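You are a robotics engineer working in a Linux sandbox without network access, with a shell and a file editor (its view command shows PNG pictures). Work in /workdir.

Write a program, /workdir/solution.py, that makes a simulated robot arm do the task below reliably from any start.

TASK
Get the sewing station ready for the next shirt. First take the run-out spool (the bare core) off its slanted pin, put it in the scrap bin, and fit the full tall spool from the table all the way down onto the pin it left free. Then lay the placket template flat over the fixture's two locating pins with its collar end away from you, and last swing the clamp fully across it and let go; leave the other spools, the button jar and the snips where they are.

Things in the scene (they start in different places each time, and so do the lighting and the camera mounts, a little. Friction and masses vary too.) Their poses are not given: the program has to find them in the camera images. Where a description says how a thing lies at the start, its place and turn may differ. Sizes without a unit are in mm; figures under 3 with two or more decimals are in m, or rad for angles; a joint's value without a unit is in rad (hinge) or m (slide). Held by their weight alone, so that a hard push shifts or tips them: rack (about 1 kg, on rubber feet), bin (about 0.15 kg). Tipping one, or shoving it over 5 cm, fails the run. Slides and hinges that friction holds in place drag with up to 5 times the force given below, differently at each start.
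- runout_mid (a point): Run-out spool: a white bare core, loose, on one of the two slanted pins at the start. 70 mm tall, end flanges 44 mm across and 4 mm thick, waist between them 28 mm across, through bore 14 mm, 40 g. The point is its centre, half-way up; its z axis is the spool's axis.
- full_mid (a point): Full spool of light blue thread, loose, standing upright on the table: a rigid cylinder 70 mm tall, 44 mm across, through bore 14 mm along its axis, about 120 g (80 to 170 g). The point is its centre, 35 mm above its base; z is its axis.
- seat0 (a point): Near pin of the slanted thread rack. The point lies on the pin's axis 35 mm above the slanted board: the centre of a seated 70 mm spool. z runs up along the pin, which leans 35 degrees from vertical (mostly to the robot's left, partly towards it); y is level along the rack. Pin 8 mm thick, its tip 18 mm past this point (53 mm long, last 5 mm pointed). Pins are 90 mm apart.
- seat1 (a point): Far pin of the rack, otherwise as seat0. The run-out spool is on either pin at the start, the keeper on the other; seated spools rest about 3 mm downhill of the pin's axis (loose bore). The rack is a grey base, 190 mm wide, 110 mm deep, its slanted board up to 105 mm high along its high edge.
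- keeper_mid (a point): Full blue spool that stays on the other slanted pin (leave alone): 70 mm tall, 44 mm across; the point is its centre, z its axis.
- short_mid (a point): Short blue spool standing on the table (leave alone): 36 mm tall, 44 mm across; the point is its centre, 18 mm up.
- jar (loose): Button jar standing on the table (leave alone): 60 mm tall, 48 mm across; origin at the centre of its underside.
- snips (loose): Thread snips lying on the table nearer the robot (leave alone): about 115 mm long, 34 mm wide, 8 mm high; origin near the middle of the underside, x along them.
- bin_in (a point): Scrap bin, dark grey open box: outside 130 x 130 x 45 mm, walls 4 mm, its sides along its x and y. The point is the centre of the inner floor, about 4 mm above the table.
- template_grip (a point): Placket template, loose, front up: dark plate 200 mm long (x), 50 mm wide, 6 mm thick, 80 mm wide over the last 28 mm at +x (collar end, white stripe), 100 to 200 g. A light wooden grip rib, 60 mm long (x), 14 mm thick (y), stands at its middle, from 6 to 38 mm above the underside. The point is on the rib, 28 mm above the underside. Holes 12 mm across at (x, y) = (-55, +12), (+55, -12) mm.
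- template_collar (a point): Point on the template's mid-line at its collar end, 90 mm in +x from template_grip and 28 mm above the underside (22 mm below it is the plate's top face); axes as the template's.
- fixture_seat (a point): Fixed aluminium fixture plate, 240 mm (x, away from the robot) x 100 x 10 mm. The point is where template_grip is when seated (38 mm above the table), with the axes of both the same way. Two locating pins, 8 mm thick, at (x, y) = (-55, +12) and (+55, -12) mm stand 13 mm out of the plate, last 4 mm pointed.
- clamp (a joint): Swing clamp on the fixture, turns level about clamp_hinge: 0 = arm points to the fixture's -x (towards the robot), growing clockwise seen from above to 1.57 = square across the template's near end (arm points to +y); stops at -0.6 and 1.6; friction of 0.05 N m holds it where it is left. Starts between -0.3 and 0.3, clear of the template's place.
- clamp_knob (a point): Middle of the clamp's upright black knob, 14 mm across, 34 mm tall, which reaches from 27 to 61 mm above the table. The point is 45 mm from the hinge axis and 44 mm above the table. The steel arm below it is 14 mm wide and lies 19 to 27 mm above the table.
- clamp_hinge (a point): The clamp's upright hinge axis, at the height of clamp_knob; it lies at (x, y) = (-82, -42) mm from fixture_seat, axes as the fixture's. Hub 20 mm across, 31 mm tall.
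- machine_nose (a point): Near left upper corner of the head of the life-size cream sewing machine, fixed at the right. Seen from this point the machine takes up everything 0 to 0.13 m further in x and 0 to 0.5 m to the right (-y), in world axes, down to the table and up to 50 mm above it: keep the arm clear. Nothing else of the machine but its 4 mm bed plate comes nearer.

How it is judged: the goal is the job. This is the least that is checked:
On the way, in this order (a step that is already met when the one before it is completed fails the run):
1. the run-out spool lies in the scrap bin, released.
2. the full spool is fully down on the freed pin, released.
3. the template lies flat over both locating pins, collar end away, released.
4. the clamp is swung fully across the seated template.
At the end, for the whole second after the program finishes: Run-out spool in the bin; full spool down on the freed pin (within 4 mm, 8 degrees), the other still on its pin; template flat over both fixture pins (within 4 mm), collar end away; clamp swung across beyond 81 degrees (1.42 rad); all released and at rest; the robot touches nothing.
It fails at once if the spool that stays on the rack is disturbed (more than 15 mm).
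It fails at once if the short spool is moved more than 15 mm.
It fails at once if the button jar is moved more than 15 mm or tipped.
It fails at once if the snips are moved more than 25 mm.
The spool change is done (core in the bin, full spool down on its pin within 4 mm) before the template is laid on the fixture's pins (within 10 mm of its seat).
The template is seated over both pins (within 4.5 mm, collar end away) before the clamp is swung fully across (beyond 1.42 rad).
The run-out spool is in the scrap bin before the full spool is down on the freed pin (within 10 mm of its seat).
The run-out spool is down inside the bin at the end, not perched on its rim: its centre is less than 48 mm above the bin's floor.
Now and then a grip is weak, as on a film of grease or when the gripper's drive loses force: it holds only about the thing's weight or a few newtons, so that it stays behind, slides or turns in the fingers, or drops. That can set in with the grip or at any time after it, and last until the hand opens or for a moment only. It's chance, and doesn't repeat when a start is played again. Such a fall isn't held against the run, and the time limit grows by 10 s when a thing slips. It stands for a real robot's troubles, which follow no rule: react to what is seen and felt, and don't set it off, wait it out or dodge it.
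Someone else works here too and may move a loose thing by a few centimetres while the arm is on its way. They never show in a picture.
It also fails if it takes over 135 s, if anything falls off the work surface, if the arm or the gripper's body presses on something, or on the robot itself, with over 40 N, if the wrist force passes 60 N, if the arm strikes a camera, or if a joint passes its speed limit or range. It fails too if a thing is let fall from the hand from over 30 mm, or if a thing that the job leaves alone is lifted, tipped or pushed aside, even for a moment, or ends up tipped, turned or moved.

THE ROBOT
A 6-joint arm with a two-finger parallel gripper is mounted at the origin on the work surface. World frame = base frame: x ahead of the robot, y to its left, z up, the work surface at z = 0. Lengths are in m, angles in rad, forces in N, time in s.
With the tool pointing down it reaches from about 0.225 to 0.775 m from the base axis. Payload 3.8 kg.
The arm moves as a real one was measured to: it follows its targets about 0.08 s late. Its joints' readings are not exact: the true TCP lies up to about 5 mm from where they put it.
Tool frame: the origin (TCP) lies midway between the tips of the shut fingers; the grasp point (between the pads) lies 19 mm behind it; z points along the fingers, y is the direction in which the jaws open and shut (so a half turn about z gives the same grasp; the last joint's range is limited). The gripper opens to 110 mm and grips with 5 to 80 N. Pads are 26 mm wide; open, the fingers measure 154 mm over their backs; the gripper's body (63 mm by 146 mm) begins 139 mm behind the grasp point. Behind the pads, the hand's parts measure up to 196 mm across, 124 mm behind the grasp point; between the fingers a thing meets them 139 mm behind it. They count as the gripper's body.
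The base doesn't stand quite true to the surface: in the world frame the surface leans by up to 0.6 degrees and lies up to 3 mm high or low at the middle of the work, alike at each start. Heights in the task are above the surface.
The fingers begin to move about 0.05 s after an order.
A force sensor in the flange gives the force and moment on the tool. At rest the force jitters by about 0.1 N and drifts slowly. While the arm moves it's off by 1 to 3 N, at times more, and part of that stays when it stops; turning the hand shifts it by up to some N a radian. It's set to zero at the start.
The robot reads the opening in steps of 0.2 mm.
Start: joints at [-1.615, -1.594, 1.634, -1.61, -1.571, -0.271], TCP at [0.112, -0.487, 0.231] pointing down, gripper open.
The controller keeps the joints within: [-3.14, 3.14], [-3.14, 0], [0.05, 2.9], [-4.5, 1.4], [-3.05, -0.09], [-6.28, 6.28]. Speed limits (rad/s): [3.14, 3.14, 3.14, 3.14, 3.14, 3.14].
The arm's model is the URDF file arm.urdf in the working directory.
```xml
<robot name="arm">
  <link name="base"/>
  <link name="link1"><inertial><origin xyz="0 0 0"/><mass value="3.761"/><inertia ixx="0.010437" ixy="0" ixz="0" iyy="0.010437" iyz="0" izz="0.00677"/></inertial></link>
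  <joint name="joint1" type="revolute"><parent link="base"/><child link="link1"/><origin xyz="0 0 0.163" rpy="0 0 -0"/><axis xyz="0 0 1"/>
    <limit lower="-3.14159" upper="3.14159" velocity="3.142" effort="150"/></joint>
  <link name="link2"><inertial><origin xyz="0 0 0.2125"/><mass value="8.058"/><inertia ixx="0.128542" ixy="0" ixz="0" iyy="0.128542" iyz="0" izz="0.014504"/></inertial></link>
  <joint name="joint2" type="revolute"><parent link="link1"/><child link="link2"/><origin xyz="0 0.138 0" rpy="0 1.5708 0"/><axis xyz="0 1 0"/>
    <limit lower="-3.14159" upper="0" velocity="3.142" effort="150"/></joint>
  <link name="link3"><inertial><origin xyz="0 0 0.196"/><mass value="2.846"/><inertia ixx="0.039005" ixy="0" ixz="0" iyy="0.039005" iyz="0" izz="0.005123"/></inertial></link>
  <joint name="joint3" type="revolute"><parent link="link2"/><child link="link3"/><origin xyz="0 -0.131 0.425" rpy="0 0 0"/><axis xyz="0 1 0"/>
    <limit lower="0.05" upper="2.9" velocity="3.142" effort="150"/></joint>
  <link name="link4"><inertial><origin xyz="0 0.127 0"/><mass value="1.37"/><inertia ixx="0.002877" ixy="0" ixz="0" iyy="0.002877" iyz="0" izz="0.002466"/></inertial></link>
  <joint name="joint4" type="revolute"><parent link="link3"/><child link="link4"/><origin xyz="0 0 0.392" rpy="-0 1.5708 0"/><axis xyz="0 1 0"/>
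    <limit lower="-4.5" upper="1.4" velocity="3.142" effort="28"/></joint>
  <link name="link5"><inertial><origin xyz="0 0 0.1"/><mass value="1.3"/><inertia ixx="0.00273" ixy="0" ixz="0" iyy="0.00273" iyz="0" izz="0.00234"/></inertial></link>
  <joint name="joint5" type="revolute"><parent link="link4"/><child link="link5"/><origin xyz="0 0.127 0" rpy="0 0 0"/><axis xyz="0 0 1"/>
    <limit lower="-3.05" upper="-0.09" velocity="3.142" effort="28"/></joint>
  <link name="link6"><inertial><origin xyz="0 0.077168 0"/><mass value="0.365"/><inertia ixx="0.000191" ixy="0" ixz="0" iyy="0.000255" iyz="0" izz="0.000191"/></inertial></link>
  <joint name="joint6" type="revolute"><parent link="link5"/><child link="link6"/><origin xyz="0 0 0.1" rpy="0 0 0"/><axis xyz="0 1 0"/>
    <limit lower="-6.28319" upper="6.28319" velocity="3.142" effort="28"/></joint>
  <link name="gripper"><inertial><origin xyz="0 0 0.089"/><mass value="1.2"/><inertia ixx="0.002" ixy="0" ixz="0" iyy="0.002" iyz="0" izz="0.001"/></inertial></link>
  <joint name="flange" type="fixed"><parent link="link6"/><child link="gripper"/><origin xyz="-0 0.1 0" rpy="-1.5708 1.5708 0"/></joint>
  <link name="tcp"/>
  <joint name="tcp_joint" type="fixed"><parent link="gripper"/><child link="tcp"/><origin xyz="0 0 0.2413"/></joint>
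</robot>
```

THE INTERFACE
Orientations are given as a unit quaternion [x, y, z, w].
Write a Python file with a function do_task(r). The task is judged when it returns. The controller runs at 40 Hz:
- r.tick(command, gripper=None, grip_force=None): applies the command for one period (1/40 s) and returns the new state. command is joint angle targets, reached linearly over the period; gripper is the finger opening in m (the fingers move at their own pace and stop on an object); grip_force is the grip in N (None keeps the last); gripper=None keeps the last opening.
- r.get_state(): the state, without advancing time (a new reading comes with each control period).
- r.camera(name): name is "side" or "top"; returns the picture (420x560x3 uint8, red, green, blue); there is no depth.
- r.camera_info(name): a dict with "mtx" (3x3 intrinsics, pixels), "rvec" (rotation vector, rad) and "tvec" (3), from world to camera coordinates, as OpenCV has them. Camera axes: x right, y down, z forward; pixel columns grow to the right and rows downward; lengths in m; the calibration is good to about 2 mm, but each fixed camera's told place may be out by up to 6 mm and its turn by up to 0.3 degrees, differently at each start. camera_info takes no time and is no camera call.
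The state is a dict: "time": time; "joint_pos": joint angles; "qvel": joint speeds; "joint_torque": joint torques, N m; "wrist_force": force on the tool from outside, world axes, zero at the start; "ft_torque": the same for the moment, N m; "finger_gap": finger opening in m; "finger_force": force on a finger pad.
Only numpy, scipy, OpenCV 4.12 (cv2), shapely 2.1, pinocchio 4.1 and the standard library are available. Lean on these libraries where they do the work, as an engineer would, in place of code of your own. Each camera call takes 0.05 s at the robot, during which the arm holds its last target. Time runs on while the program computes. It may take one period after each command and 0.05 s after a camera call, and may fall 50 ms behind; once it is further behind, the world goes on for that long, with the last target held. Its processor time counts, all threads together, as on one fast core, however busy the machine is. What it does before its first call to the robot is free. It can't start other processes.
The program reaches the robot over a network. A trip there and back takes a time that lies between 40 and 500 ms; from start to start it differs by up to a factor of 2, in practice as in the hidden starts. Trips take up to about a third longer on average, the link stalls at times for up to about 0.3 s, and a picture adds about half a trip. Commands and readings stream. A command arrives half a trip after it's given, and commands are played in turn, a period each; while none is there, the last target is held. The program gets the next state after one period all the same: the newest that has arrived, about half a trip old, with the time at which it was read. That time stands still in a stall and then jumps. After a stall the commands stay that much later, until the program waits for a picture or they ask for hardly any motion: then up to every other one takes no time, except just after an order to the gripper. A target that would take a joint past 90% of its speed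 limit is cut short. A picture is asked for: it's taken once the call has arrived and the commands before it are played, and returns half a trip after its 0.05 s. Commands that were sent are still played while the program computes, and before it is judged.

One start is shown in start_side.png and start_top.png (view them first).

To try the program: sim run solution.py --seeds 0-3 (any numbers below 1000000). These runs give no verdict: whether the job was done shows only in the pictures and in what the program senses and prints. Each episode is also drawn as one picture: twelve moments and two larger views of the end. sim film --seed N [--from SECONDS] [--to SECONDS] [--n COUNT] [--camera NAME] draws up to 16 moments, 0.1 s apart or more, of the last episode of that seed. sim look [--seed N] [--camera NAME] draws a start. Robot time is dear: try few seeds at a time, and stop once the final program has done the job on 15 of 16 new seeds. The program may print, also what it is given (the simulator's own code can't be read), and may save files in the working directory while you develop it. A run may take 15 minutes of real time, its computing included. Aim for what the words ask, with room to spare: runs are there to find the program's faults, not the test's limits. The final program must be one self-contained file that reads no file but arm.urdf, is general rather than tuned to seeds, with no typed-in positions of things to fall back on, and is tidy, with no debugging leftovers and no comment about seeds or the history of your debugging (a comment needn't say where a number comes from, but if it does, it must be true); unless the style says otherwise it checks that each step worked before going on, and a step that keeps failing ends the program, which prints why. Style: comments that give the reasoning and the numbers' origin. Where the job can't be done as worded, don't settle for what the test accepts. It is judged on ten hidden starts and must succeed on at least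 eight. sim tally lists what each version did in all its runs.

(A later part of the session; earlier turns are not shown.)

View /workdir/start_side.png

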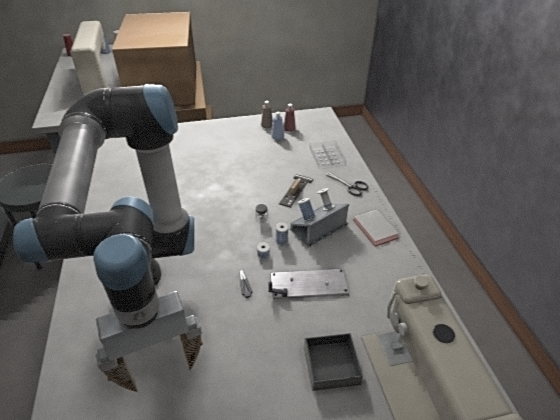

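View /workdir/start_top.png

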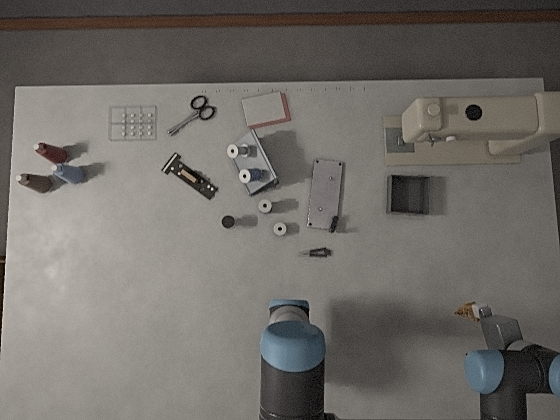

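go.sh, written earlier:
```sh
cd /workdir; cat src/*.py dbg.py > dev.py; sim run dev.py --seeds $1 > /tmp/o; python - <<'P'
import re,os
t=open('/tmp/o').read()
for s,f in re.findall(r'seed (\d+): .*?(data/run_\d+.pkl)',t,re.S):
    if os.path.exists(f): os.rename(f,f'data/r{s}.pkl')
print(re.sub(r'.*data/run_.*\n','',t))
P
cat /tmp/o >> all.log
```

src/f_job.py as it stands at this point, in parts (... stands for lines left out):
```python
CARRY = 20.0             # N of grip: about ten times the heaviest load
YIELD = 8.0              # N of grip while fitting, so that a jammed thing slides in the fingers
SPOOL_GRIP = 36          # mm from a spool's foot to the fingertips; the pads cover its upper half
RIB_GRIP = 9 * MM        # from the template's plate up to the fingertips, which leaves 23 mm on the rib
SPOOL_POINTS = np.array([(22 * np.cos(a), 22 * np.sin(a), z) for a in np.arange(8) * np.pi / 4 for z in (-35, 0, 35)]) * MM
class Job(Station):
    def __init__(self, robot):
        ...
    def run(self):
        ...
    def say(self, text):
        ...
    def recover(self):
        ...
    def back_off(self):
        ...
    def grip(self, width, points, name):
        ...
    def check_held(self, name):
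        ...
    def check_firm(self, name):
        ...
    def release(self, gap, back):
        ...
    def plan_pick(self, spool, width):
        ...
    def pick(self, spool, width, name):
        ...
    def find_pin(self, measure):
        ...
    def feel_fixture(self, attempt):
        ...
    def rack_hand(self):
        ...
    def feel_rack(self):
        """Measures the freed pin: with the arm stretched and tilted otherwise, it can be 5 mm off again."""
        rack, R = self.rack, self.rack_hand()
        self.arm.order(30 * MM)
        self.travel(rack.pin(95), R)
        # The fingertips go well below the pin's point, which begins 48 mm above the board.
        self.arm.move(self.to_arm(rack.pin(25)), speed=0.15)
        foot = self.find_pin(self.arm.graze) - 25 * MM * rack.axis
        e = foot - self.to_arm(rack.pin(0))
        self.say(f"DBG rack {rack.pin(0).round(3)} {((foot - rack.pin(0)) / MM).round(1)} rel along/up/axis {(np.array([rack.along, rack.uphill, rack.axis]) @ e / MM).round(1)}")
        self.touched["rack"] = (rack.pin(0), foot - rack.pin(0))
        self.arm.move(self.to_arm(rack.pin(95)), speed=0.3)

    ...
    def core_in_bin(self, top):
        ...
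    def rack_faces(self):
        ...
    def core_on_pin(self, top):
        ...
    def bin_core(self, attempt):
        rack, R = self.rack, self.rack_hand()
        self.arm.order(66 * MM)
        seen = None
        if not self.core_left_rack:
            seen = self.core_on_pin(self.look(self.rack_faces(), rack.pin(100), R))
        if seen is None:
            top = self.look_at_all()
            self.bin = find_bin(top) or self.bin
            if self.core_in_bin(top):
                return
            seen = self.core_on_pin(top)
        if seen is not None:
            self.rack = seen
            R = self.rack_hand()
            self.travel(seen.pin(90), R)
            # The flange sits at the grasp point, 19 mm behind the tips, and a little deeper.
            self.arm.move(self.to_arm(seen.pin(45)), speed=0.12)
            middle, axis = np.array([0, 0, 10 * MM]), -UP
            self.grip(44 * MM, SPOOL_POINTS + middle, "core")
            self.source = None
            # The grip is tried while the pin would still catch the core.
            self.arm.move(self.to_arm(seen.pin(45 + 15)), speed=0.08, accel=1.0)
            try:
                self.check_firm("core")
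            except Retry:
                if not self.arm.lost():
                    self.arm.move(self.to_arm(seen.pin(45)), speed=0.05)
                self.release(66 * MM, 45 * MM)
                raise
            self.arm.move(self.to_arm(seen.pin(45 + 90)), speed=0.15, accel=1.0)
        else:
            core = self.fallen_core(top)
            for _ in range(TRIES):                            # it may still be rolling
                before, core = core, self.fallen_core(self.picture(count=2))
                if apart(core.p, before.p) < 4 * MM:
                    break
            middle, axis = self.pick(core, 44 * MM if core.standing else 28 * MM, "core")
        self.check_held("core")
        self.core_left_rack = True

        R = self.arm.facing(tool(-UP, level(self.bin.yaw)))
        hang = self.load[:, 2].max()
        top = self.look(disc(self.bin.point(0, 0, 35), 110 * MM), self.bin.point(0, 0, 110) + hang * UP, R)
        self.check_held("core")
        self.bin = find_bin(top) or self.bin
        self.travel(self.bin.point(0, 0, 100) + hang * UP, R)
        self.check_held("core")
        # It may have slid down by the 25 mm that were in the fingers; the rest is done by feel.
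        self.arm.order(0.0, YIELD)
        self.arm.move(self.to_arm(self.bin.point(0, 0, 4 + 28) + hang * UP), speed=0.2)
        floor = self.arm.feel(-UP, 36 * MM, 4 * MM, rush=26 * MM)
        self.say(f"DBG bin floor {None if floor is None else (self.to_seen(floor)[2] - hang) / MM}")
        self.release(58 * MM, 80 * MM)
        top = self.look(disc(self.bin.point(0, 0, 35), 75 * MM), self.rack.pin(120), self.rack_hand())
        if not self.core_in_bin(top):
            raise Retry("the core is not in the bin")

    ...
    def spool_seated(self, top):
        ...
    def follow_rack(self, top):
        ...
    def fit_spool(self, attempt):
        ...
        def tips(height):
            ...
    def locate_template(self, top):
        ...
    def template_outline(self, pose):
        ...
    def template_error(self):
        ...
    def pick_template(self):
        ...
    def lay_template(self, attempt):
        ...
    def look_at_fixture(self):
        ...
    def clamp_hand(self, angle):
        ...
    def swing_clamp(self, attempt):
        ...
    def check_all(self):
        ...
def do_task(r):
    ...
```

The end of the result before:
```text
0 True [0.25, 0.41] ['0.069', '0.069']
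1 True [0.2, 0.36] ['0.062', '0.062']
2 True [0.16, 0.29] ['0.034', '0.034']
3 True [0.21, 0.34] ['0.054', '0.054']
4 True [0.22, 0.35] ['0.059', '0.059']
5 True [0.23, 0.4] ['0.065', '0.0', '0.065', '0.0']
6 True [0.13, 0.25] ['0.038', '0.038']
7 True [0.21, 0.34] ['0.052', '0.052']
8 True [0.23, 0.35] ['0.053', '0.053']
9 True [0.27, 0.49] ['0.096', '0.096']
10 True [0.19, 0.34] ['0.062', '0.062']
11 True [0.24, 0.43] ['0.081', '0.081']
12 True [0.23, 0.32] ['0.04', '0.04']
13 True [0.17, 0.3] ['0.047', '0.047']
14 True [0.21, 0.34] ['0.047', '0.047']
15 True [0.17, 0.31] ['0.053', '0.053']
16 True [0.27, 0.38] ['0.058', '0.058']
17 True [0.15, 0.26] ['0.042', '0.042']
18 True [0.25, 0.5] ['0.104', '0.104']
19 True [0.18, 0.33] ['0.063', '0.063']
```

```bash
cd /workdir; bash go.sh 16 sfull=4; bash go.sh 18 otemplate=0.008; bash go.sh 13 core=0.2
```

```text
seed 16: ran (112.96 s, 0.86 s of it while the program computed)
  peaks (forces smoothed over 0.04 s; joint_speed as a share of its limit): {'wrist_N': 21.03, 'joint_speed': 0.71}; upsets: ['bin was moved 20 mm at 2.8 s']
  printed:
      12.7 s  DBG fixture [ 0.541 -0.082  0.01 ] [3.4 6.4 5. ]
      12.7 s  feel for the fixture: done
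      30.0 s  DBG bin floor 6.040147093890863
      34.6 s  bin the core: done
      43.5 s  DBG rack [0.585 0.248 0.064] [1.9 5.7 5. ] rel along/up/axis [-1.6 -0.   0. ]
      46.5 s  DBG full moved 0.5
    INJECT slide full
      54.1 s  fit the full spool: the full spool slipped out
      58.5 s  DBG seated off 51.4 keeper moved 0.1 blue 0.05 0.24
      63.6 s  DBG full moved 2.7
      76.7 s  DBG insertion left 0.6493237761403211 force [-1.6  0.8  4.6]
      78.4 s  DBG seated off 0.9 keeper moved 0.1 blue 0.21 0.24
      78.4 s  fit the full spool: done
      80.9 s  DBG template moved 0.0
      86.0 s  DBG template [0.515 0.388 0.006] z 3.2 lengthwise True
     101.0 s  DBG template contact high -0.2 force [ 2.4  3.2 -1.6]
     103.2 s  DBG template error 1.1
     103.2 s  lay the template: done
     108.2 s  DBG clamp -0.10 force [-2.8  2.2 -2. ] gap 11.6 trail 0.7
     109.0 s  swing the clamp: done
     111.3 s  DBG seated off 0.8 keeper moved 0.1 blue 0.23 0.24
     111.3 s  the station is ready
seed 16 drawn, picture: /workdir/pics/film_46_16.png
1 run

seed 18: ran (89.63 s, 0.92 s of it while the program computed)
  peaks (forces smoothed over 0.04 s; joint_speed as a share of its limit): {'wrist_N': 16.32, 'joint_speed': 0.71}; upsets: ['bin was moved 35 mm at 2.4 s']
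  printed:
      11.5 s  DBG fixture [ 0.639 -0.152  0.01 ] [ 0.3 -1.9  5.3]
      11.5 s  feel for the fixture: done
      26.6 s  DBG bin floor 4.641853413508285
      30.9 s  bin the core: done
      38.4 s  DBG rack [0.566 0.042 0.064] [-1.7 -2.6  5.3] rel along/up/axis [-2.1 -0.   0. ]
      41.0 s  DBG full moved 0.3
      52.5 s  DBG insertion left 2.1988748699424834 force [ 1.2 -4.8  0.8]
      54.4 s  DBG seated off 0.5 keeper moved 0.1 blue 0.26 0.25
      54.4 s  fit the full spool: done
      56.2 s  DBG template moved 0.0
      60.6 s  DBG template [0.586 0.282 0.006] z 3.2 lengthwise True
    INJECT offset template
      72.5 s  DBG template contact high 12.6 force [ 1.  -3.5 -1. ]
      77.3 s  DBG template top high 0.0
      80.0 s  DBG template error 1.8
      80.0 s  lay the template: done
      84.9 s  DBG clamp -0.20 force [-3.4  1.6 -0.8] gap 11.6 trail 0.7
      85.7 s  swing the clamp: done
      87.9 s  DBG seated off 0.5 keeper moved 0.1 blue 0.25 0.24
      87.9 s  the station is ready
seed 18 drawn, picture: /workdir/pics/film_47_18.png
1 run

seed 13: ran (103.87 s, 0.99 s of it while the program computed)
  peaks (forces smoothed over 0.04 s; joint_speed as a share of its limit): {'wrist_N': 16.76, 'joint_speed': 0.71}; upsets: ['bin was moved 32 mm at 2.8 s']
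  printed:
      12.4 s  DBG fixture [ 0.649 -0.101  0.01 ] [-5.9 -0.7  4.9]
      12.4 s  feel for the fixture: done
    INJECT drop core [0.506 0.015 0.24 ]
      24.1 s  bin the core: the core slipped out
      39.7 s  DBG bin floor 3.652186658126395
      44.2 s  bin the core: done
      52.2 s  DBG rack [0.571 0.135 0.064] [-6.6 -1.7  5.4] rel along/up/axis [-1.   0.8  0. ]
      54.8 s  DBG full moved 0.2
      69.0 s  DBG insertion left 0.0501764602474968 force [ 2.  -0.4  0.2]
      70.9 s  DBG seated off 1.6 keeper moved 0.5 blue 0.18 0.16
      70.9 s  fit the full spool: done
      72.3 s  DBG template moved 0.0
      77.1 s  DBG template [0.597 0.338 0.006] z 3.1 lengthwise True
      91.9 s  DBG template contact high -0.0 force [ 4.4  2.2 -1. ]
      94.2 s  DBG template error 1.3
      94.2 s  lay the template: done
      99.0 s  DBG clamp 0.10 force [0.6 1.  1.2] gap 11.6 trail 0.8
      99.8 s  swing the clamp: done
     102.2 s  DBG seated off 1.3 keeper moved 0.5 blue 0.17 0.16
     102.2 s  the station is ready
seed 13 drawn, picture: /workdir/pics/film_48_13.png
1 run
```

```bash
cd /workdir; python - <<'E'
exec(open('ed.py').read())
rep(J,'''        e = foot - self.to_arm(rack.pin(0))
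''','''        e = foot - self.to_arm(rack.pin(0))  # DBG
''')
E
cat > mk.sh <<'E'
cd /workdir; cat src/*.py | grep -v DBG | sed 's/floor = self.arm.feel/self.arm.feel/' > solution.py
E
bash mk.sh; wc -l solution.py; awk 'length>125{print FILENAME": "FNR": "length}' solution.py; sed -n '/^# -* the station/,$p' solution.py | head -330
```

```bash
cd /workdir; sleep 1; sed -n '/^    # -- gripping/,$p' solution.py
```

```text
1447 solution.py
solution.py: 958: 127
solution.py: 1283: 139
# ---------------------------------------------------------------- the station

def to_cylinder(points, foot, axis, length, radius):
    """Distance of points from a solid cylinder."""
    along = (points - foot) @ axis
    out = np.linalg.norm(points - foot - along[..., None] * axis, axis=-1) - radius
    return np.hypot(np.maximum(out, 0), np.maximum(abs(along - length / 2) - length / 2, 0))


def to_box(points, pose, half_x, half_y, height):
    """Distance of points from a box (sizes in mm) that stands on the pose."""
    local = (points - pose.point(0, 0, height / 2)) @ turn(UP, pose.yaw)
    return np.linalg.norm(np.maximum(abs(local) - np.array([half_x, half_y, height / 2]) * MM, 0), axis=-1)


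def disc(centre, radius):
    """A level disc as a few points."""
    return np.array([centre] + [centre + radius * level(a) for a in np.arange(8) * np.pi / 4])


@dataclass
class Spool:
    """A loose spool or core: its middle and its axis."""
    p: np.ndarray
    axis: np.ndarray

    @property
    def standing(self):
        return self.axis[2] > 0.5


class Station:
    """What is known of the scene, and how to get about in it. Positions are seen coordinates."""

    def __init__(self, robot):
        self.robot = robot
        self.arm = Arm(robot)
        self.parked = self.arm.pose()     # the start pose is out of both cameras' way
        self.touched = {}                 # name: (seen point, arm point minus seen point)
        self.load = np.zeros((0, 3))      # points of the carried thing, in the tool frame
        self.survey()

    def picture(self, name="top", count=1):
        image = np.mean([self.robot.camera(name) for _ in range(count)], 0)
        view = View(image, self.robot.camera_info(name))
        view.arm = self.silhouette(self.arm.q)
        self.arm.tick()
        return view

    def survey(self):
        """Finds everything, with new pictures if the noise has hidden something."""
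        for _ in range(TRIES):
            self.top = top = self.picture(count=2)
            self.fixture, self.bin, self.jar = find_fixture(top), find_bin(top), find_jar(top)
            self.template, self.machine = find_template(top), find_machine(top)
            missing = [name for name in ("fixture", "bin", "jar", "template", "machine") if getattr(self, name) is None]
            if not missing:
                self.rack, bores = find_rack(top, find_bores(top, self.fixture))
                if self.rack is not None and len(bores) >= 2:
                    foot, self.short = tall_and_short(top, self.picture("side"), bores, self.fixture)
                    self.full = Spool(foot + 35 * MM * UP, UP)
                    self.clamp = find_clamp(top, self.fixture)
                    return
                missing = ["spools"]
        raise Failed("cannot find the " + ", ".join(missing))

    def to_arm(self, p):
        """A seen point in arm coordinates: the touched places' errors, the nearest counting most."""
        if not self.touched:
            return p
        places, errors = map(np.array, zip(*self.touched.values()))
        return p + np.average(errors, 0, 1 / (apart(places, p) ** 2 + (10 * MM) ** 2) ** 2)

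    def to_seen(self, p):
        return 2 * p - self.to_arm(p)

    def distance(self, points, skip=()):
        """Distance of each point from the nearest thing that stands up from the table."""
        rack, board = self.rack, self.rack.board
        things = {
            "rack": np.maximum(to_box(points, Flat(at_height(board, 0.0), rack.yaw), 95, 58, 108),
                               (points - board) @ rack.axis),
            "pin": to_cylinder(points, rack.free, -rack.axis, 70 * MM, 22 * MM),
            "keeper": to_cylinder(points, rack.kept, -rack.axis, 70 * MM, 22 * MM),
            "short": to_cylinder(points, self.short, UP, 36 * MM, 22 * MM),
            "jar": to_cylinder(points, self.jar, UP, 60 * MM, 24 * MM),
            "bin": to_box(points, self.bin, 65, 65, 75),           # as high as a core that stands in it
            "fixture": np.minimum(to_box(points, self.fixture, 120, 50, 10), to_box(points, self.fixture, 59, 16, 23)),
            "knob": to_cylinder(points, knob_at(self.fixture, self.clamp, 0), UP, 61 * MM, 7 * MM),
            "machine": self.to_machine(points),
        }
        if self.full is not None:
            things["full"] = to_cylinder(points, self.full.p - 35 * MM * self.full.axis, self.full.axis, 70 * MM, 22 * MM)
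        if self.template is not None:
            things["template"] = np.minimum(to_box(points, self.template, 100, 40, 6),
                                            to_box(points, self.template, 30, 7, 38))
        return np.min([d for name, d in things.items() if name not in skip], 0)

    def to_machine(self, points):
        # The side pictures put the machine's top at under 0.3 m.
        return to_box(points, Flat(self.machine + (0.1, -0.3, 0.0), 0.0), 100, 300, 320)

    def clearance(self, p, R, gap, skip=()):
        """Least distance between the hand, with its load, and the things."""
        return self.distance(np.r_[hand_points(gap), self.load] @ R.T + p, skip).min()

    def opening(self):
        return max(self.arm.gap, self.arm.state["finger_gap"])

    def silhouette(self, q):
        """Balls that cover the arm, the hand and its load."""
        p, R = self.arm.fk(q)
        half = self.opening() / MM / 2
        hand = [(0, side * (half + thick / 2), -back, max(15, 0.65 * thick)) for back, thick in FINGER for side in (-1, 1)]
        hand += [(0, y, z, 46) for y in (-50, -17, 17, 50) for z in (-180, -215)]
        balls = np.r_[np.array(hand) * MM, np.c_[self.load, np.full(len(self.load), 15 * MM)]]
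        balls[:, :3] = balls[:, :3] @ R.T + p
        return np.r_[self.arm.links(q), balls]

    def room_on_way(self, waypoints):
        """Fingertip positions and clearances along straight moves through the poses; None if out of reach."""
        q, points = self.arm.q, np.r_[hand_points(self.opening()), self.load]
        path = []
        for p, R in waypoints:
            count = 4 + int(np.linalg.norm(self.to_arm(p) - self.arm.fk(q)[0]) / (20 * MM))
            leg = self.arm.path(self.to_arm(p), R, np.arange(1, count + 1) / count, q)
            if leg is None:
                return None
            path.extend(leg)
            q = leg[-1]
        links = np.concatenate([self.arm.links(q) for q in path[::-3]])
        if (self.to_machine(links[:, :3]) < links[:, 3] + 10 * MM).any():
            return None
        poses = [(self.to_seen(p), R) for p, R in map(self.arm.fk, path)]
        cloud = np.array([points @ R.T + p for p, R in poses])
        return np.array([p for p, _ in poses]), self.distance(cloud).min(1)

    def plan(self, p, R):
        """A way to a pose: straight if that is clear, otherwise the lowest one over the things."""
        p0, R0 = self.arm.pose()
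        p0, gap = self.to_seen(p0), self.opening()
        ends = [(end, self.clearance(end, turned, gap) - 3 * MM) for end, turned in ((p0, R0), (p, R))]
        # From under the rack's overhang the way begins with a step aside.
        aside = max(disc(p0, 45 * MM)[1:], key=lambda spot: self.clearance(spot + 30 * MM * UP, R0, gap))
        tightest = (5 * MM, None)
        for start, opening in ((p0, []), (aside, [(aside, R0)])):
            for z in np.arange(min(p0[2], p[2]), 0.37, 0.04):
                over = [(at_height(end, z), turned) for end, turned in ((start, R0), (p, R)) if z > end[2]]
                way = opening + over + [(p, R)]
                found = self.room_on_way(way)
                if found is None:
                    continue
                # A load may sag in the grip, so it gets more room. Near the ends only their own room is to be had.
                wanted = 45 * MM if len(self.load) else 25 * MM
                for end, room in ends:
                    wanted = np.minimum(wanted, room + 0.5 * apart(found[0], end))
                if (found[1] >= wanted).all():
                    return way
                tightest = max(tightest, (found[1].min() - z / 100, way), key=lambda option: option[0])
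        if tightest[1] is None:
            raise Retry(f"no clear way to {np.round(p, 3)}")
        return tightest[1]

    def follow(self, way):
        speed, accel = (0.55, 1.6) if len(self.load) else (0.7, 2.5)
        for p, R in way:
            self.arm.move(self.to_arm(p), R, speed, accel)

    def travel(self, p, R):
        self.follow(self.plan(p, R))

    def look(self, points, p, R):
        """Takes a top picture of the points, from as near to the pose (p, R) as leaves them in sight.

        The camera looks down on the arm, so the hand has to lean or stand aside.
        """
        outward = np.arctan2(p[1], p[0])
        # Leaning or stepping away from the base would only put the forearm in the way.
        options = grid(outward + np.radians([180, 135, -135, 90, -90]), (0, 0.25, 0.5) if not len(self.load) else (0,),
                       np.arange(0, 0.37, 0.04), (0, 0.04, 0.1))
        spots = p + options[:, 2:3] * np.array([level(a) for a in options[:, 0]]) + options[:, 3:] * UP
        detour = np.linalg.norm(spots - self.arm.pose()[0], axis=1)
        for k in np.argsort(options[:, 1:] @ (0.1, 1, 1) + 0.4 * detour):
            spot, (heading, lean) = spots[k], options[k, :2]
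            leaning = turn(level(heading + np.pi / 2), lean) @ R
            if np.hypot(*spot[:2]) < 0.25 or leaning[2, 2] > -0.7:
                continue
            q = self.arm.ik(self.to_arm(spot), leaning, self.arm.q)
            if q is None or self.top.hidden(points, self.silhouette(q)).any():
                continue
            if self.clearance(spot, leaning, self.opening()) > (30 * MM if len(self.load) else 18 * MM):
                try:
                    way = self.plan(spot, leaning)
                except Retry:
                    continue
                self.follow(way)
                return self.still_picture()
        return self.look_at_all()

    def look_at_all(self):
        self.travel(self.parked[0], self.arm.facing(self.parked[1]))
        return self.still_picture()

    def still_picture(self):
        self.arm.hold(0.1)                # the arm trails its targets by 0.08 s
        top = self.picture()
        self.follow_bystanders(top)
        return top

    def follow_bystanders(self, top):
        """Keeps track of the jar and the short spool, which someone may have moved."""
        if not top.hidden(disc(self.jar + 60 * MM * UP, 60 * MM)).any():
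            jar = find_jar(top)
            if jar is not None and apart(jar, self.jar) < 60 * MM:
                self.jar = jar
        if self.full is not None and not top.hidden(disc(self.short + 36 * MM * UP, 60 * MM)).any():
            bores = find_bores(top, self.fixture)
            bores = bores[apart(top.lift(bores, 70 * MM), self.full.p) > 10 * MM]
            faces = top.lift(bores, 36 * MM)
            if len(faces) and apart(faces, self.short).min() < 60 * MM:
                self.short = at_height(faces[apart(faces, self.short).argmin()], 0.0)

    def ground(self, p):
        """Height of what a thing at p rests on."""
        if to_box(at_height(p, 0.0), self.fixture, 125, 55, 10) < MM:
            return 10 * MM
        return 6 * MM if self.template and to_box(at_height(p, 0.0), self.template, 105, 30, 6) < MM else 0.0

    def on_free_table(self, middles):
        """Could a loose spool's middle be there, or is the place taken by something else?"""
        return self.distance(middles, ("full", "template", "fixture")) > 10 * MM

    def standing_spools(self, top):
        """Upright 70 mm spools, full or bare, that are neither on the rack nor in the bin; clearest first."""
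        spools = []
        for bore in find_bores(top, self.fixture, 0.42):
            ground = self.ground(top.lift(bore, 70 * MM))
            middle = top.lift(bore, ground + 70 * MM) - 35 * MM * UP
            if self.on_free_table(middle) and apart(top.lift(bore, RACK_TOP), self.rack.kept) > 15 * MM:
                spools.append(Spool(middle, UP))
        return spools

    def lying(self, top, pattern, blue_at):
        """A spool on its side, or None. The search starts from blue that the first picture did not have.

        `blue_at` is how far that blue is from the spool's middle.
        """
        new_blue = cv2.GaussianBlur(top.blue - self.top.blue, (0, 0), 1.5)
        places = top.peaks(new_blue, 28 * MM, 8)
        # The rack and the bin are bluish too, where the core no longer hides them or after a push.
        sight = np.array([top.lift(top.project(places), z * MM) for z in range(20, 130, 15)])
        in_the_open = self.distance(sight, ("full", "template", "fixture")).min(0) > 2 * MM
        best, yaws = (0.62, None), np.arange(0, 2 * np.pi, 0.15)      # true matches score 0.7 to 0.9
        for place in places[in_the_open & (top.sample(new_blue, places) > 0.025)]:
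            starts = starts_around([place], yaws, np.arange(-15, 16, 5) * MM)
            starts[:, :2] -= blue_at * np.c_[np.cos(starts[:, 2]), np.sin(starts[:, 2])]
            pose, score = pattern.fit(top, starts, self.ground(place), keep=4)
            if score > best[0] and self.on_free_table(pose.point(0, 0, 22)):
                best = (score, Spool(pose.point(0, 0, 22), level(pose.yaw)))
        return best[1]

    def locate_full(self, top):
        """Updates the full spool from a picture; returns how far it has moved."""
        before, standing = self.full, self.standing_spools(top)
        nearby = sorted((s for s in standing if before and apart(s.p, before.p) < 80 * MM), key=lambda s: apart(s.p, before.p))
        self.full = next(iter(nearby), None) or self.lying(top, LYING_SPOOL, 0.0) or next(iter(standing), None)
        if self.full is None:
            raise Retry("cannot see the full spool")
        return apart(self.full.p, before.p) if before else np.inf

    def fallen_core(self, top):
        """The core on the table. If it stands, it is the spool that is farther from the full one's place."""
        standing = sorted(self.standing_spools(top)[:2], key=lambda s: apart(s.p, self.full.p))
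        core = self.lying(top, LYING_CORE, 20 * MM) or (standing[1] if len(standing) > 1 else None)
        if core is None:
            raise Retry("cannot see the core")
        return core


# ---------------------------------------------------------------- the job

CARRY = 20.0             # N of grip: about ten times the heaviest load
YIELD = 8.0              # N of grip while fitting, so that a jammed thing slides in the fingers
SPOOL_GRIP = 36          # mm from a spool's foot to the fingertips; the pads cover its upper half
RIB_GRIP = 9 * MM        # from the template's plate up to the fingertips, which leaves 23 mm on the rib
SPOOL_POINTS = np.array([(22 * np.cos(a), 22 * np.sin(a), z) for a in np.arange(8) * np.pi / 4 for z in (-35, 0, 35)]) * MM


class Job(Station):

    def __init__(self, robot):
        super().__init__(robot)
        self.source = None                # the hand's pose when it gripped what it carries
        self.core_left_rack = False

    def run(self):
        for name, step in (("feel for the fixture", self.feel_fixture), ("bin the core", self.bin_core),
                           ("fit the full spool", self.fit_spool), ("lay the template", self.lay_template),
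                           ("swing the clamp", self.swing_clamp)):
            for attempt in range(TRIES):
                try:
                    step(attempt)
                    self.say(f"{name}: done")
                    break
                except Retry as reason:
                    self.say(f"{name}: {reason}")
                    self.recover()
            else:
                raise Failed(f"could not {name} in {TRIES} tries")
        if self.arm.state["time"] < 128:                      # the last look takes up to 4 s of the 135
            self.check_all()

    def say(self, text):
        print(f"{self.arm.state['time']:6.1f} s  {text}")

    def recover(self):
        """Frees the hand after a failed try. A thing that is still held goes back where it came from."""
        self.arm.settle()
        if self.arm.held is not None and not self.arm.lost():
            if self.source is None:
                raise Failed("the hand still holds a thing and has nowhere to put it")
            p, R = self.source
            if apart(self.arm.pose()[0], p) > MM:
                self.back_off()
                self.travel(self.to_seen(p) + 60 * MM * UP, R)
            self.arm.order(0.0, YIELD)
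            height = self.arm.pose()[0][2] - p[2]
            self.arm.feel(-UP, height + 2 * MM, 3 * MM, rush=height)
            self.release(self.arm.held + 16 * MM, 60 * MM)
        self.arm.held, self.load = None, np.zeros((0, 3))
```

```text
    # -- gripping

    def grip(self, width, points, name):
        """Closes on a thing; `points` outline it in the tool frame."""
        opening = self.arm.gap
        self.arm.settle()
        gap = self.arm.close(CARRY)
        # The opening reads 3 to 8 mm short of the width, as the pads give.
        if not -9 * MM < gap - width < 3 * MM:
            self.arm.open(opening)
            raise Retry(f"the fingers closed to {gap / MM:.0f} mm on the {name}")
        self.load, self.arm.held, self.source = points, gap, self.arm.pose()

    def check_held(self, name):
        self.arm.settle()
        if self.arm.lost():
            raise Retry(f"the {name} slipped out")

    def check_firm(self, name):
        """Just after the lift: with a fading drive it is better to set the thing down than to carry it."""
        self.check_held(name)
        if self.arm.state["finger_force"] < CARRY / 2:
            raise Retry(f"the grip on the {name} is weak")

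    def release(self, gap, back):
        """Opens, then withdraws along the fingers."""
        self.arm.order(gap, CARRY)
        self.arm.hold(0.35)
        self.arm.held, self.load = None, np.zeros((0, 3))
        p, R = self.arm.pose()
        self.arm.move(p - back * R[:, 2], speed=0.25)

    def plan_pick(self, spool, width):
        """The grip on a loose spool that has most room: fingertips, orientation, opening."""
        if spool.standing:
            p = spool.p + (SPOOL_GRIP - 35) * MM * UP
            grips = [(p, tool(-UP, level(a))) for a in np.arange(0, np.pi, np.pi / 12)]
        else:
            # Leaning 25 degrees towards one end keeps the hand above the rack once the full spool is on its pin.
            # With the tips 8 mm past the axis their corners stay 9 mm above the table.
            jaws = np.cross(UP, spool.axis)
            fingers = [turn(jaws, a) @ -UP for a in np.radians([-25, 25] if spool is self.full else [0])]
            grips = [(spool.p + depth * MM * z, tool(z, jaws)) for z in fingers for depth in (8, 4)]
        skip = ("full",) if spool is self.full else ()
        now, best = self.arm.pose()[1], (-np.inf, None)
        for (p, R), gap in itertools.product(grips, width + np.array([22, 10]) * MM):
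            R = self.arm.facing(R)
            room = min(self.clearance(p - back * R[:, 2], R, gap, skip) for back in (0, 25 * MM, 50 * MM))
            # Room counts up to 15 mm; then a wide opening, a deep grip and a short turn of the wrist.
            worth = min(room, 15 * MM) + gap / 3 - p[2] / 2 - 2 * MM * np.linalg.norm(pin.log3(R @ now.T))
            if worth > best[0] and room > 1.5 * MM and self.arm.ik(p, R, self.arm.q) is not None:
                best = (worth, (p, R, gap))
        if best[1] is None:
            raise Retry("there is no room for the fingers")
        return best[1]

    def pick(self, spool, width, name):
        """Picks a spool up from the table; returns its middle and its upward axis in the tool frame."""
        p, R, gap = self.plan_pick(spool, width)
        self.arm.order(gap)
        self.travel(p - 55 * MM * R[:, 2], R)
        self.arm.move(self.to_arm(p), speed=0.12)
        middle, axis = R.T @ (spool.p - p), R.T @ spool.axis
        axis = -axis if axis[2] > 0 else axis
        self.grip(width, SPOOL_POINTS @ tool(axis, np.array([0.0, 1.0, 0.0])).T + middle, name)
        self.arm.move(self.to_arm(p) + 60 * MM * UP, speed=0.2, accel=1.0)
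        return middle, axis

    # -- touch calibration

    def find_pin(self, measure):
        """Measures a pin crosswise, starting with the fingers around it; returns where its axis is."""
        guess, R = self.arm.pose()
        for count in range(5):
            middle = measure(8 * MM)
            if middle is None:
                raise Retry("the fingers missed the pin")
            # If the pin was over 9 mm to the side, the reading before was taken with the pads' edges.
            if count and np.linalg.norm(middle - guess) < 9 * MM:
                return middle
            guess, R = middle, self.arm.facing(R @ turn(UP, np.pi / 2))
            self.arm.move(guess, R, accel=4.0)
        raise Retry("the pin does not keep still")

    def feel_fixture(self, attempt):
        """Ties the camera to the arm at the fixture's near pin, which cannot be moved."""
        seen = self.fixture.point(-55, 12, 10)
        # Jaws along the fixture keep the fingers away from the clamp; they take 18 mm of error.
        R = self.arm.facing(tool(-UP, level(self.fixture.yaw)))
        guess = seen + (0, 12, -12, 0)[attempt] * MM * level(self.fixture.yaw + np.pi / 2)
        self.arm.order(44 * MM)
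        self.travel(guess + 70 * MM * UP, R)
        self.arm.move(guess + 13 * MM * UP, speed=0.15)
        plate = self.arm.feel(-UP, 26 * MM)
        if plate is None:
            raise Retry("the fingertips did not meet the plate")
        self.arm.move(plate + 3 * MM * UP)
        middle = self.find_pin(self.arm.pinch)
        self.touched["fixture"] = (seen, at_height(middle, plate[2]) - seen)
        self.arm.move(middle + 65 * MM * UP, speed=0.3)

    def rack_hand(self):
        """Fingers along the pin and jaws up the slope, where the spool's weight cannot swing it in the grip."""
        return self.arm.facing(tool(-self.rack.axis, self.rack.uphill))

    def feel_rack(self):
        """Measures the freed pin: with the arm stretched and tilted otherwise, it can be 5 mm off again."""
        rack, R = self.rack, self.rack_hand()
        self.arm.order(30 * MM)
        self.travel(rack.pin(95), R)
        # The fingertips go well below the pin's point, which begins 48 mm above the board.
        self.arm.move(self.to_arm(rack.pin(25)), speed=0.15)
        foot = self.find_pin(self.arm.graze) - 25 * MM * rack.axis
        self.touched["rack"] = (rack.pin(0), foot - rack.pin(0))
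        self.arm.move(self.to_arm(rack.pin(95)), speed=0.3)

    # -- the core

    def core_in_bin(self, top):
        """The white core is the only bright thing in the dark bin."""
        floor = np.array([self.bin.point(x, y, 35) for x, y in grid(np.arange(-48, 49, 4), np.arange(-48, 49, 4))])
        seen = top.sample(top.smooth, floor)
        return (seen > 1.8 * np.median(seen) + 10).sum() > 20

    def rack_faces(self):
        return np.r_[disc(self.rack.free, 30 * MM), disc(self.rack.kept, 30 * MM)]

    def core_on_pin(self, top):
        """The rack as it is seen now, or None if the core is not on it."""
        seen = find_rack(top, find_bores(top, self.fixture))[0]
        # The foot of the bare pin is a dark dot too, but not where the core's bore was.
        return seen if seen and apart(seen.free - seen.kept, self.rack.free - self.rack.kept) < 8 * MM else None

    def bin_core(self, attempt):
        rack, R = self.rack, self.rack_hand()
        self.arm.order(66 * MM)
        seen = None
        if not self.core_left_rack:
            seen = self.core_on_pin(self.look(self.rack_faces(), rack.pin(100), R))
        if seen is None:
            top = self.look_at_all()
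            self.bin = find_bin(top) or self.bin
            if self.core_in_bin(top):
                return
            seen = self.core_on_pin(top)
        if seen is not None:
            self.rack = seen
            R = self.rack_hand()
            self.travel(seen.pin(90), R)
            # The flange sits at the grasp point, 19 mm behind the tips, and a little deeper.
            self.arm.move(self.to_arm(seen.pin(45)), speed=0.12)
            middle, axis = np.array([0, 0, 10 * MM]), -UP
            self.grip(44 * MM, SPOOL_POINTS + middle, "core")
            self.source = None
            # The grip is tried while the pin would still catch the core.
            self.arm.move(self.to_arm(seen.pin(45 + 15)), speed=0.08, accel=1.0)
            try:
                self.check_firm("core")
            except Retry:
                if not self.arm.lost():
                    self.arm.move(self.to_arm(seen.pin(45)), speed=0.05)
                self.release(66 * MM, 45 * MM)
                raise
            self.arm.move(self.to_arm(seen.pin(45 + 90)), speed=0.15, accel=1.0)
        else:
            core = self.fallen_core(top)
            for _ in range(TRIES):                            # it may still be rolling
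                before, core = core, self.fallen_core(self.picture(count=2))
                if apart(core.p, before.p) < 4 * MM:
                    break
            middle, axis = self.pick(core, 44 * MM if core.standing else 28 * MM, "core")
        self.check_held("core")
        self.core_left_rack = True

        R = self.arm.facing(tool(-UP, level(self.bin.yaw)))
        hang = self.load[:, 2].max()
        top = self.look(disc(self.bin.point(0, 0, 35), 110 * MM), self.bin.point(0, 0, 110) + hang * UP, R)
        self.check_held("core")
        self.bin = find_bin(top) or self.bin
        self.travel(self.bin.point(0, 0, 100) + hang * UP, R)
        self.check_held("core")
        # It may have slid down by the 25 mm that were in the fingers; the rest is done by feel.
        self.arm.order(0.0, YIELD)
        self.arm.move(self.to_arm(self.bin.point(0, 0, 4 + 28) + hang * UP), speed=0.2)
        self.arm.feel(-UP, 36 * MM, 4 * MM, rush=26 * MM)
        self.release(58 * MM, 80 * MM)
        top = self.look(disc(self.bin.point(0, 0, 35), 75 * MM), self.rack.pin(120), self.rack_hand())
        if not self.core_in_bin(top):
            raise Retry("the core is not in the bin")

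    # -- the full spool

    def spool_seated(self, top):
        """A blue spool whose bore is where the core's was, relative to the keeper's."""
        rack = self.rack
        faces = top.lift(find_bores(top, self.fixture), RACK_TOP)
        if not len(faces):
            return False
        free, kept = (faces[apart(faces, face).argmin()] for face in (rack.free, rack.kept))
        off = apart(free - kept, rack.free - rack.kept)
        return off < 5 * MM and flank_blue(top, rack, free) > 0.4 * flank_blue(top, rack, kept)

    def follow_rack(self, top):
        """If a knock has shifted the keeper, the rack went with it, and the pin has to be felt for again."""
        faces = top.lift(find_bores(top, self.fixture), RACK_TOP)
        shift = min(faces - self.rack.kept, key=np.linalg.norm, default=np.zeros(3))
        if 3 * MM < np.linalg.norm(shift) < 20 * MM:
            self.rack = Rack(self.rack.free + shift, self.rack.kept + shift, self.rack.yaw)
            self.touched.pop("rack", None)

    def fit_spool(self, attempt):
        if self.full is None:
            top = self.look_at_all()
            if self.spool_seated(top):
                return
            self.follow_rack(top)
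            self.locate_full(top)
        if "rack" not in self.touched:
            self.feel_rack()
        rack = self.rack
        self.arm.order(66 * MM)
        # Look from close by, and again if the spool has moved far enough to be half hidden.
        for _ in range(TRIES):
            p, R, _ = self.plan_pick(self.full, 44 * MM)
            moved = self.locate_full(self.look(disc(self.full.p + 35 * MM * UP, 55 * MM), p - 60 * MM * R[:, 2], R))
            if moved < (20 * MM if self.full.standing else 4 * MM):      # lying, it may still be rolling
                break
        middle, axis = self.pick(self.full, 44 * MM, "full spool")
        self.check_firm("full spool")
        self.full = None                  # from here on a fall could leave it anywhere

        if axis[2] < -0.9:
            R = self.rack_hand()
        else:
            # Picked up lying: the jaws go along the rack, and the hand leans to the uphill side.
            inside = tool(axis, np.array([0.0, 1.0, 0.0]))
            R = min((tool(rack.axis, s * rack.along) @ inside.T for s in (-1, 1)), key=lambda R: R[2, 2])

        def tips(height):
            """Where the fingertips are when the spool's foot is `height` mm above the board."""
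            return rack.pin(height + 35) - R @ middle

        # The pin is 53 mm long, and the spool may have slid out by the 34 mm that were in the fingers.
        self.travel(tips(53 + 45), R)
        self.check_held("full spool")
        self.arm.order(0.0, YIELD)
        for sideways in (0, 6, -6, 12, -12):
            # The jaws have centred the spool across themselves, so it can only be off along the pads.
            shift = sideways * MM * np.cross(R[:, 1], rack.axis)
            self.arm.move(self.arm.pose()[0] + np.cross(rack.axis, np.cross(self.to_arm(tips(0)) + shift - self.arm.pose()[0], rack.axis)))
            height = (self.arm.pose()[0] - self.to_arm(tips(0))) @ rack.axis
            contact = self.arm.feel(-rack.axis, height + 8 * MM, 3 * MM, rush=height - 2 * MM)
            self.check_held("full spool")
            left = None if contact is None else (contact - self.to_arm(tips(0))) @ rack.axis
            if left is None or left < 40 * MM:
                break
            self.arm.move(contact + 8 * MM * rack.axis)
        else:
            del self.touched["rack"]
            raise Retry("the spool will not go onto the pin")
        self.release(60 * MM, 65 * MM)
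        p, R = self.arm.pose()
        top = self.look(self.rack_faces(), self.to_seen(p), R)
        if not self.spool_seated(top):
            raise Retry("the spool is not down on its pin")

    # -- the template

    def locate_template(self, top):
        """Updates the template, on the table or on the fixture; returns how far it has moved."""
        before, self.template = self.template, find_template(top)
        if self.template is None:
            raise Retry("cannot see the template")
        if to_box(self.template.p, self.fixture, 120, 50, 10) < MM:
            self.template = find_template(top, 10 * MM) or self.template
        return np.inf if before is None else apart(self.template.p, before.p)

    def template_outline(self, pose):
        return np.array([pose.point(x, y, 6) for x, y in grid(np.linspace(-115, 115, 9), (-45, 0, 45))])

    def template_error(self):
        """How far the worse hole is from its pin."""
        return max(apart(self.template.point(*hole, 0), self.fixture.point(*hole, 0)) for hole in ((-55, 12), (55, -12)))

    def pick_template(self):
        """Grips the rib in its middle; returns the orientation the hand would have on the fixture."""
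        template, skip = self.template, ("template", "fixture")
        perched = 13 * MM if template.p[2] > 0 else 0.0       # it may rest on the pins' tips
        plate, rib = template.point(0, 0, 6), template.point(0, 0, 38 + 10) + perched * UP
        R = self.arm.facing(tool(-UP, level(template.yaw)))
        # A light pinch along the rib centres the template lengthwise; the grip across it does the rest.
        lengthwise = self.clearance(plate, R, 80 * MM, skip) > 5 * MM
        if not lengthwise:
            R = self.arm.facing(R @ turn(UP, np.pi / 2))
        self.arm.order(80 * MM if lengthwise else 30 * MM)
        self.travel(rib + 12 * MM * UP, R)
        self.arm.move(self.to_arm(plate) + (10 * MM + perched) * UP, speed=0.12)
        middle = self.arm.feel(-UP, 22 * MM + perched)
        if middle is None:
            raise Retry("the fingertips did not meet the template")
        middle = middle + RIB_GRIP * UP
        self.arm.move(middle)
        if lengthwise:
            middle = self.arm.pinch(60 * MM)
            if middle is None:
                raise Retry("the fingers missed the rib")
            self.arm.move(middle + 32 * MM * UP)
            self.arm.order(30 * MM)
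            R = self.arm.facing(R @ turn(UP, np.pi / 2))
            self.arm.move(middle + 32 * MM * UP, R)
            self.arm.move(middle, speed=0.12)
        tips = plate + RIB_GRIP * UP
        outline = np.array([template.point(x, y, 0) for x, y in grid(np.linspace(-100, 100, 9), (-40, 0, 40))])
        self.grip(14 * MM, (outline - tips) @ R, "template")
        self.arm.move(middle + 50 * MM * UP, speed=0.15, accel=1.0)
        return turn(UP, self.fixture.yaw - template.yaw) @ R

    def lay_template(self, attempt):
        if self.template is None:
            self.locate_template(self.look_at_all())
        for _ in range(TRIES):
            template = self.template
            R = self.arm.facing(tool(-UP, level(template.yaw)))
            moved = self.locate_template(self.look(self.template_outline(template), template.point(0, 0, 70), R))
            if moved < 20 * MM:
                break
        R = self.pick_template()
        self.check_firm("template")
        self.template = None

        seated = self.fixture.point(0, 0, 16)                 # the middle of the plate's top face
        self.travel(seated + (RIB_GRIP + 75 * MM) * UP, R)
        self.check_held("template")
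        self.arm.order(0.0, YIELD)
        target = self.to_arm(seated)
        # Tipped or sunk in the grip it would touch early, so the last 38 mm are done by feel.
        self.arm.move(target + (RIB_GRIP + 38 * MM) * UP, speed=0.15)
        contact = self.arm.feel(-UP, 42 * MM, 2.5 * MM, rush=33 * MM)
        self.check_held("template")
        high = -np.inf if contact is None else contact[2] - target[2] - RIB_GRIP
        if abs(high) > 1.5 * MM:
            # It has slid in the grip, or sits on a pin's point. Let go, so that the points can guide it,
            # and measure its height with the fingertips.
            self.arm.open(26 * MM)
            self.arm.held = None
            contact = self.arm.feel(-UP, self.arm.pose()[0][2] - target[2] + 4 * MM)
            high = -np.inf if contact is None else contact[2] - target[2]
        self.release(30 * MM, 65 * MM)
        self.locate_template(self.look_at_fixture())
        if abs(high) > 2 * MM:
            raise Retry("the template is not flat on the fixture")
        if self.template_error() > 5 * MM:
            raise Retry("the template is not over both pins")

    # -- the clamp

    def look_at_fixture(self):
        points = np.r_[self.template_outline(Flat(self.fixture.point(0, 0, 10), self.fixture.yaw)),
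                       disc(self.fixture.point(-82, -42, 45), 50 * MM)]
        return self.look(points, knob_at(self.fixture, self.clamp, 85), self.arm.facing(self.clamp_hand(self.clamp)))

    def clamp_hand(self, angle):
        """Jaws along the knob's path: a finger pushes it, so the swing does not depend on friction."""
        return tool(-UP, level(self.fixture.yaw + np.pi / 2 - angle))

    def swing_clamp(self, attempt):
        """From above the black knob is lost against the dark template, so the fingers tell how far it got."""
        start, end = self.clamp, 1.57                         # square across; the stop is at 1.6
        R = self.arm.facing(self.clamp_hand(start))
        opening = (36 + 8 * attempt) * MM
        self.arm.order(opening)
        self.travel(knob_at(self.fixture, start, 85), R)
        # The fingertips stay 7 mm above the hub.
        self.arm.move(self.to_arm(knob_at(self.fixture, start, 38)), speed=0.12)
        self.arm.settle()
        if not 8 * MM < self.arm.close(12.0) < 26 * MM:
            self.release(opening, 50 * MM)
            raise Retry("the fingers missed the knob")
        path = [self.arm.q]
        for angle in start + (end - start) * smooth_steps(int(20 + 35 * abs(end - start))):
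            q = self.arm.ik(self.to_arm(knob_at(self.fixture, angle, 38)), turn(UP, start - angle) @ R, path[-1])
            if q is None:
                raise Failed("the clamp's path is out of reach")
            path.append(q)
        self.arm.play(path)
        self.arm.settle()
        # Shut on the knob the fingers read 11.5 mm. If they were forced apart, it trails by half the excess.
        gap = self.arm.state["finger_gap"]
        trail = max(0.0, gap - 11.5 * MM) / 2 + np.linalg.norm(self.arm.measured() - self.arm.pose()[0])
        self.release(28 * MM, 50 * MM)
        if gap < 8 * MM:
            raise Failed("the knob left the fingers during the swing")
        self.clamp = end - trail / (45 * MM)
        if self.clamp < 1.5:
            raise Retry(f"the clamp got only to {self.clamp:.2f} rad")

    def check_all(self):
        """A last look at the whole job, from the start pose."""
        top = self.look_at_all()
        self.locate_template(top)
        self.bin = find_bin(top) or self.bin
        for good, fault in ((self.core_in_bin(top), "the core is not in the bin"),
                            (self.spool_seated(top), "the spool is not down on its pin"),
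                            (self.template_error() < 5 * MM, "the template is off its pins")):
            if not good:
                raise Failed(fault + " at the end")
        self.say("the station is ready")


def do_task(r):
    try:
        Job(r).run()
    except (Failed, Retry) as reason:
        print("Stopped:", reason)
```

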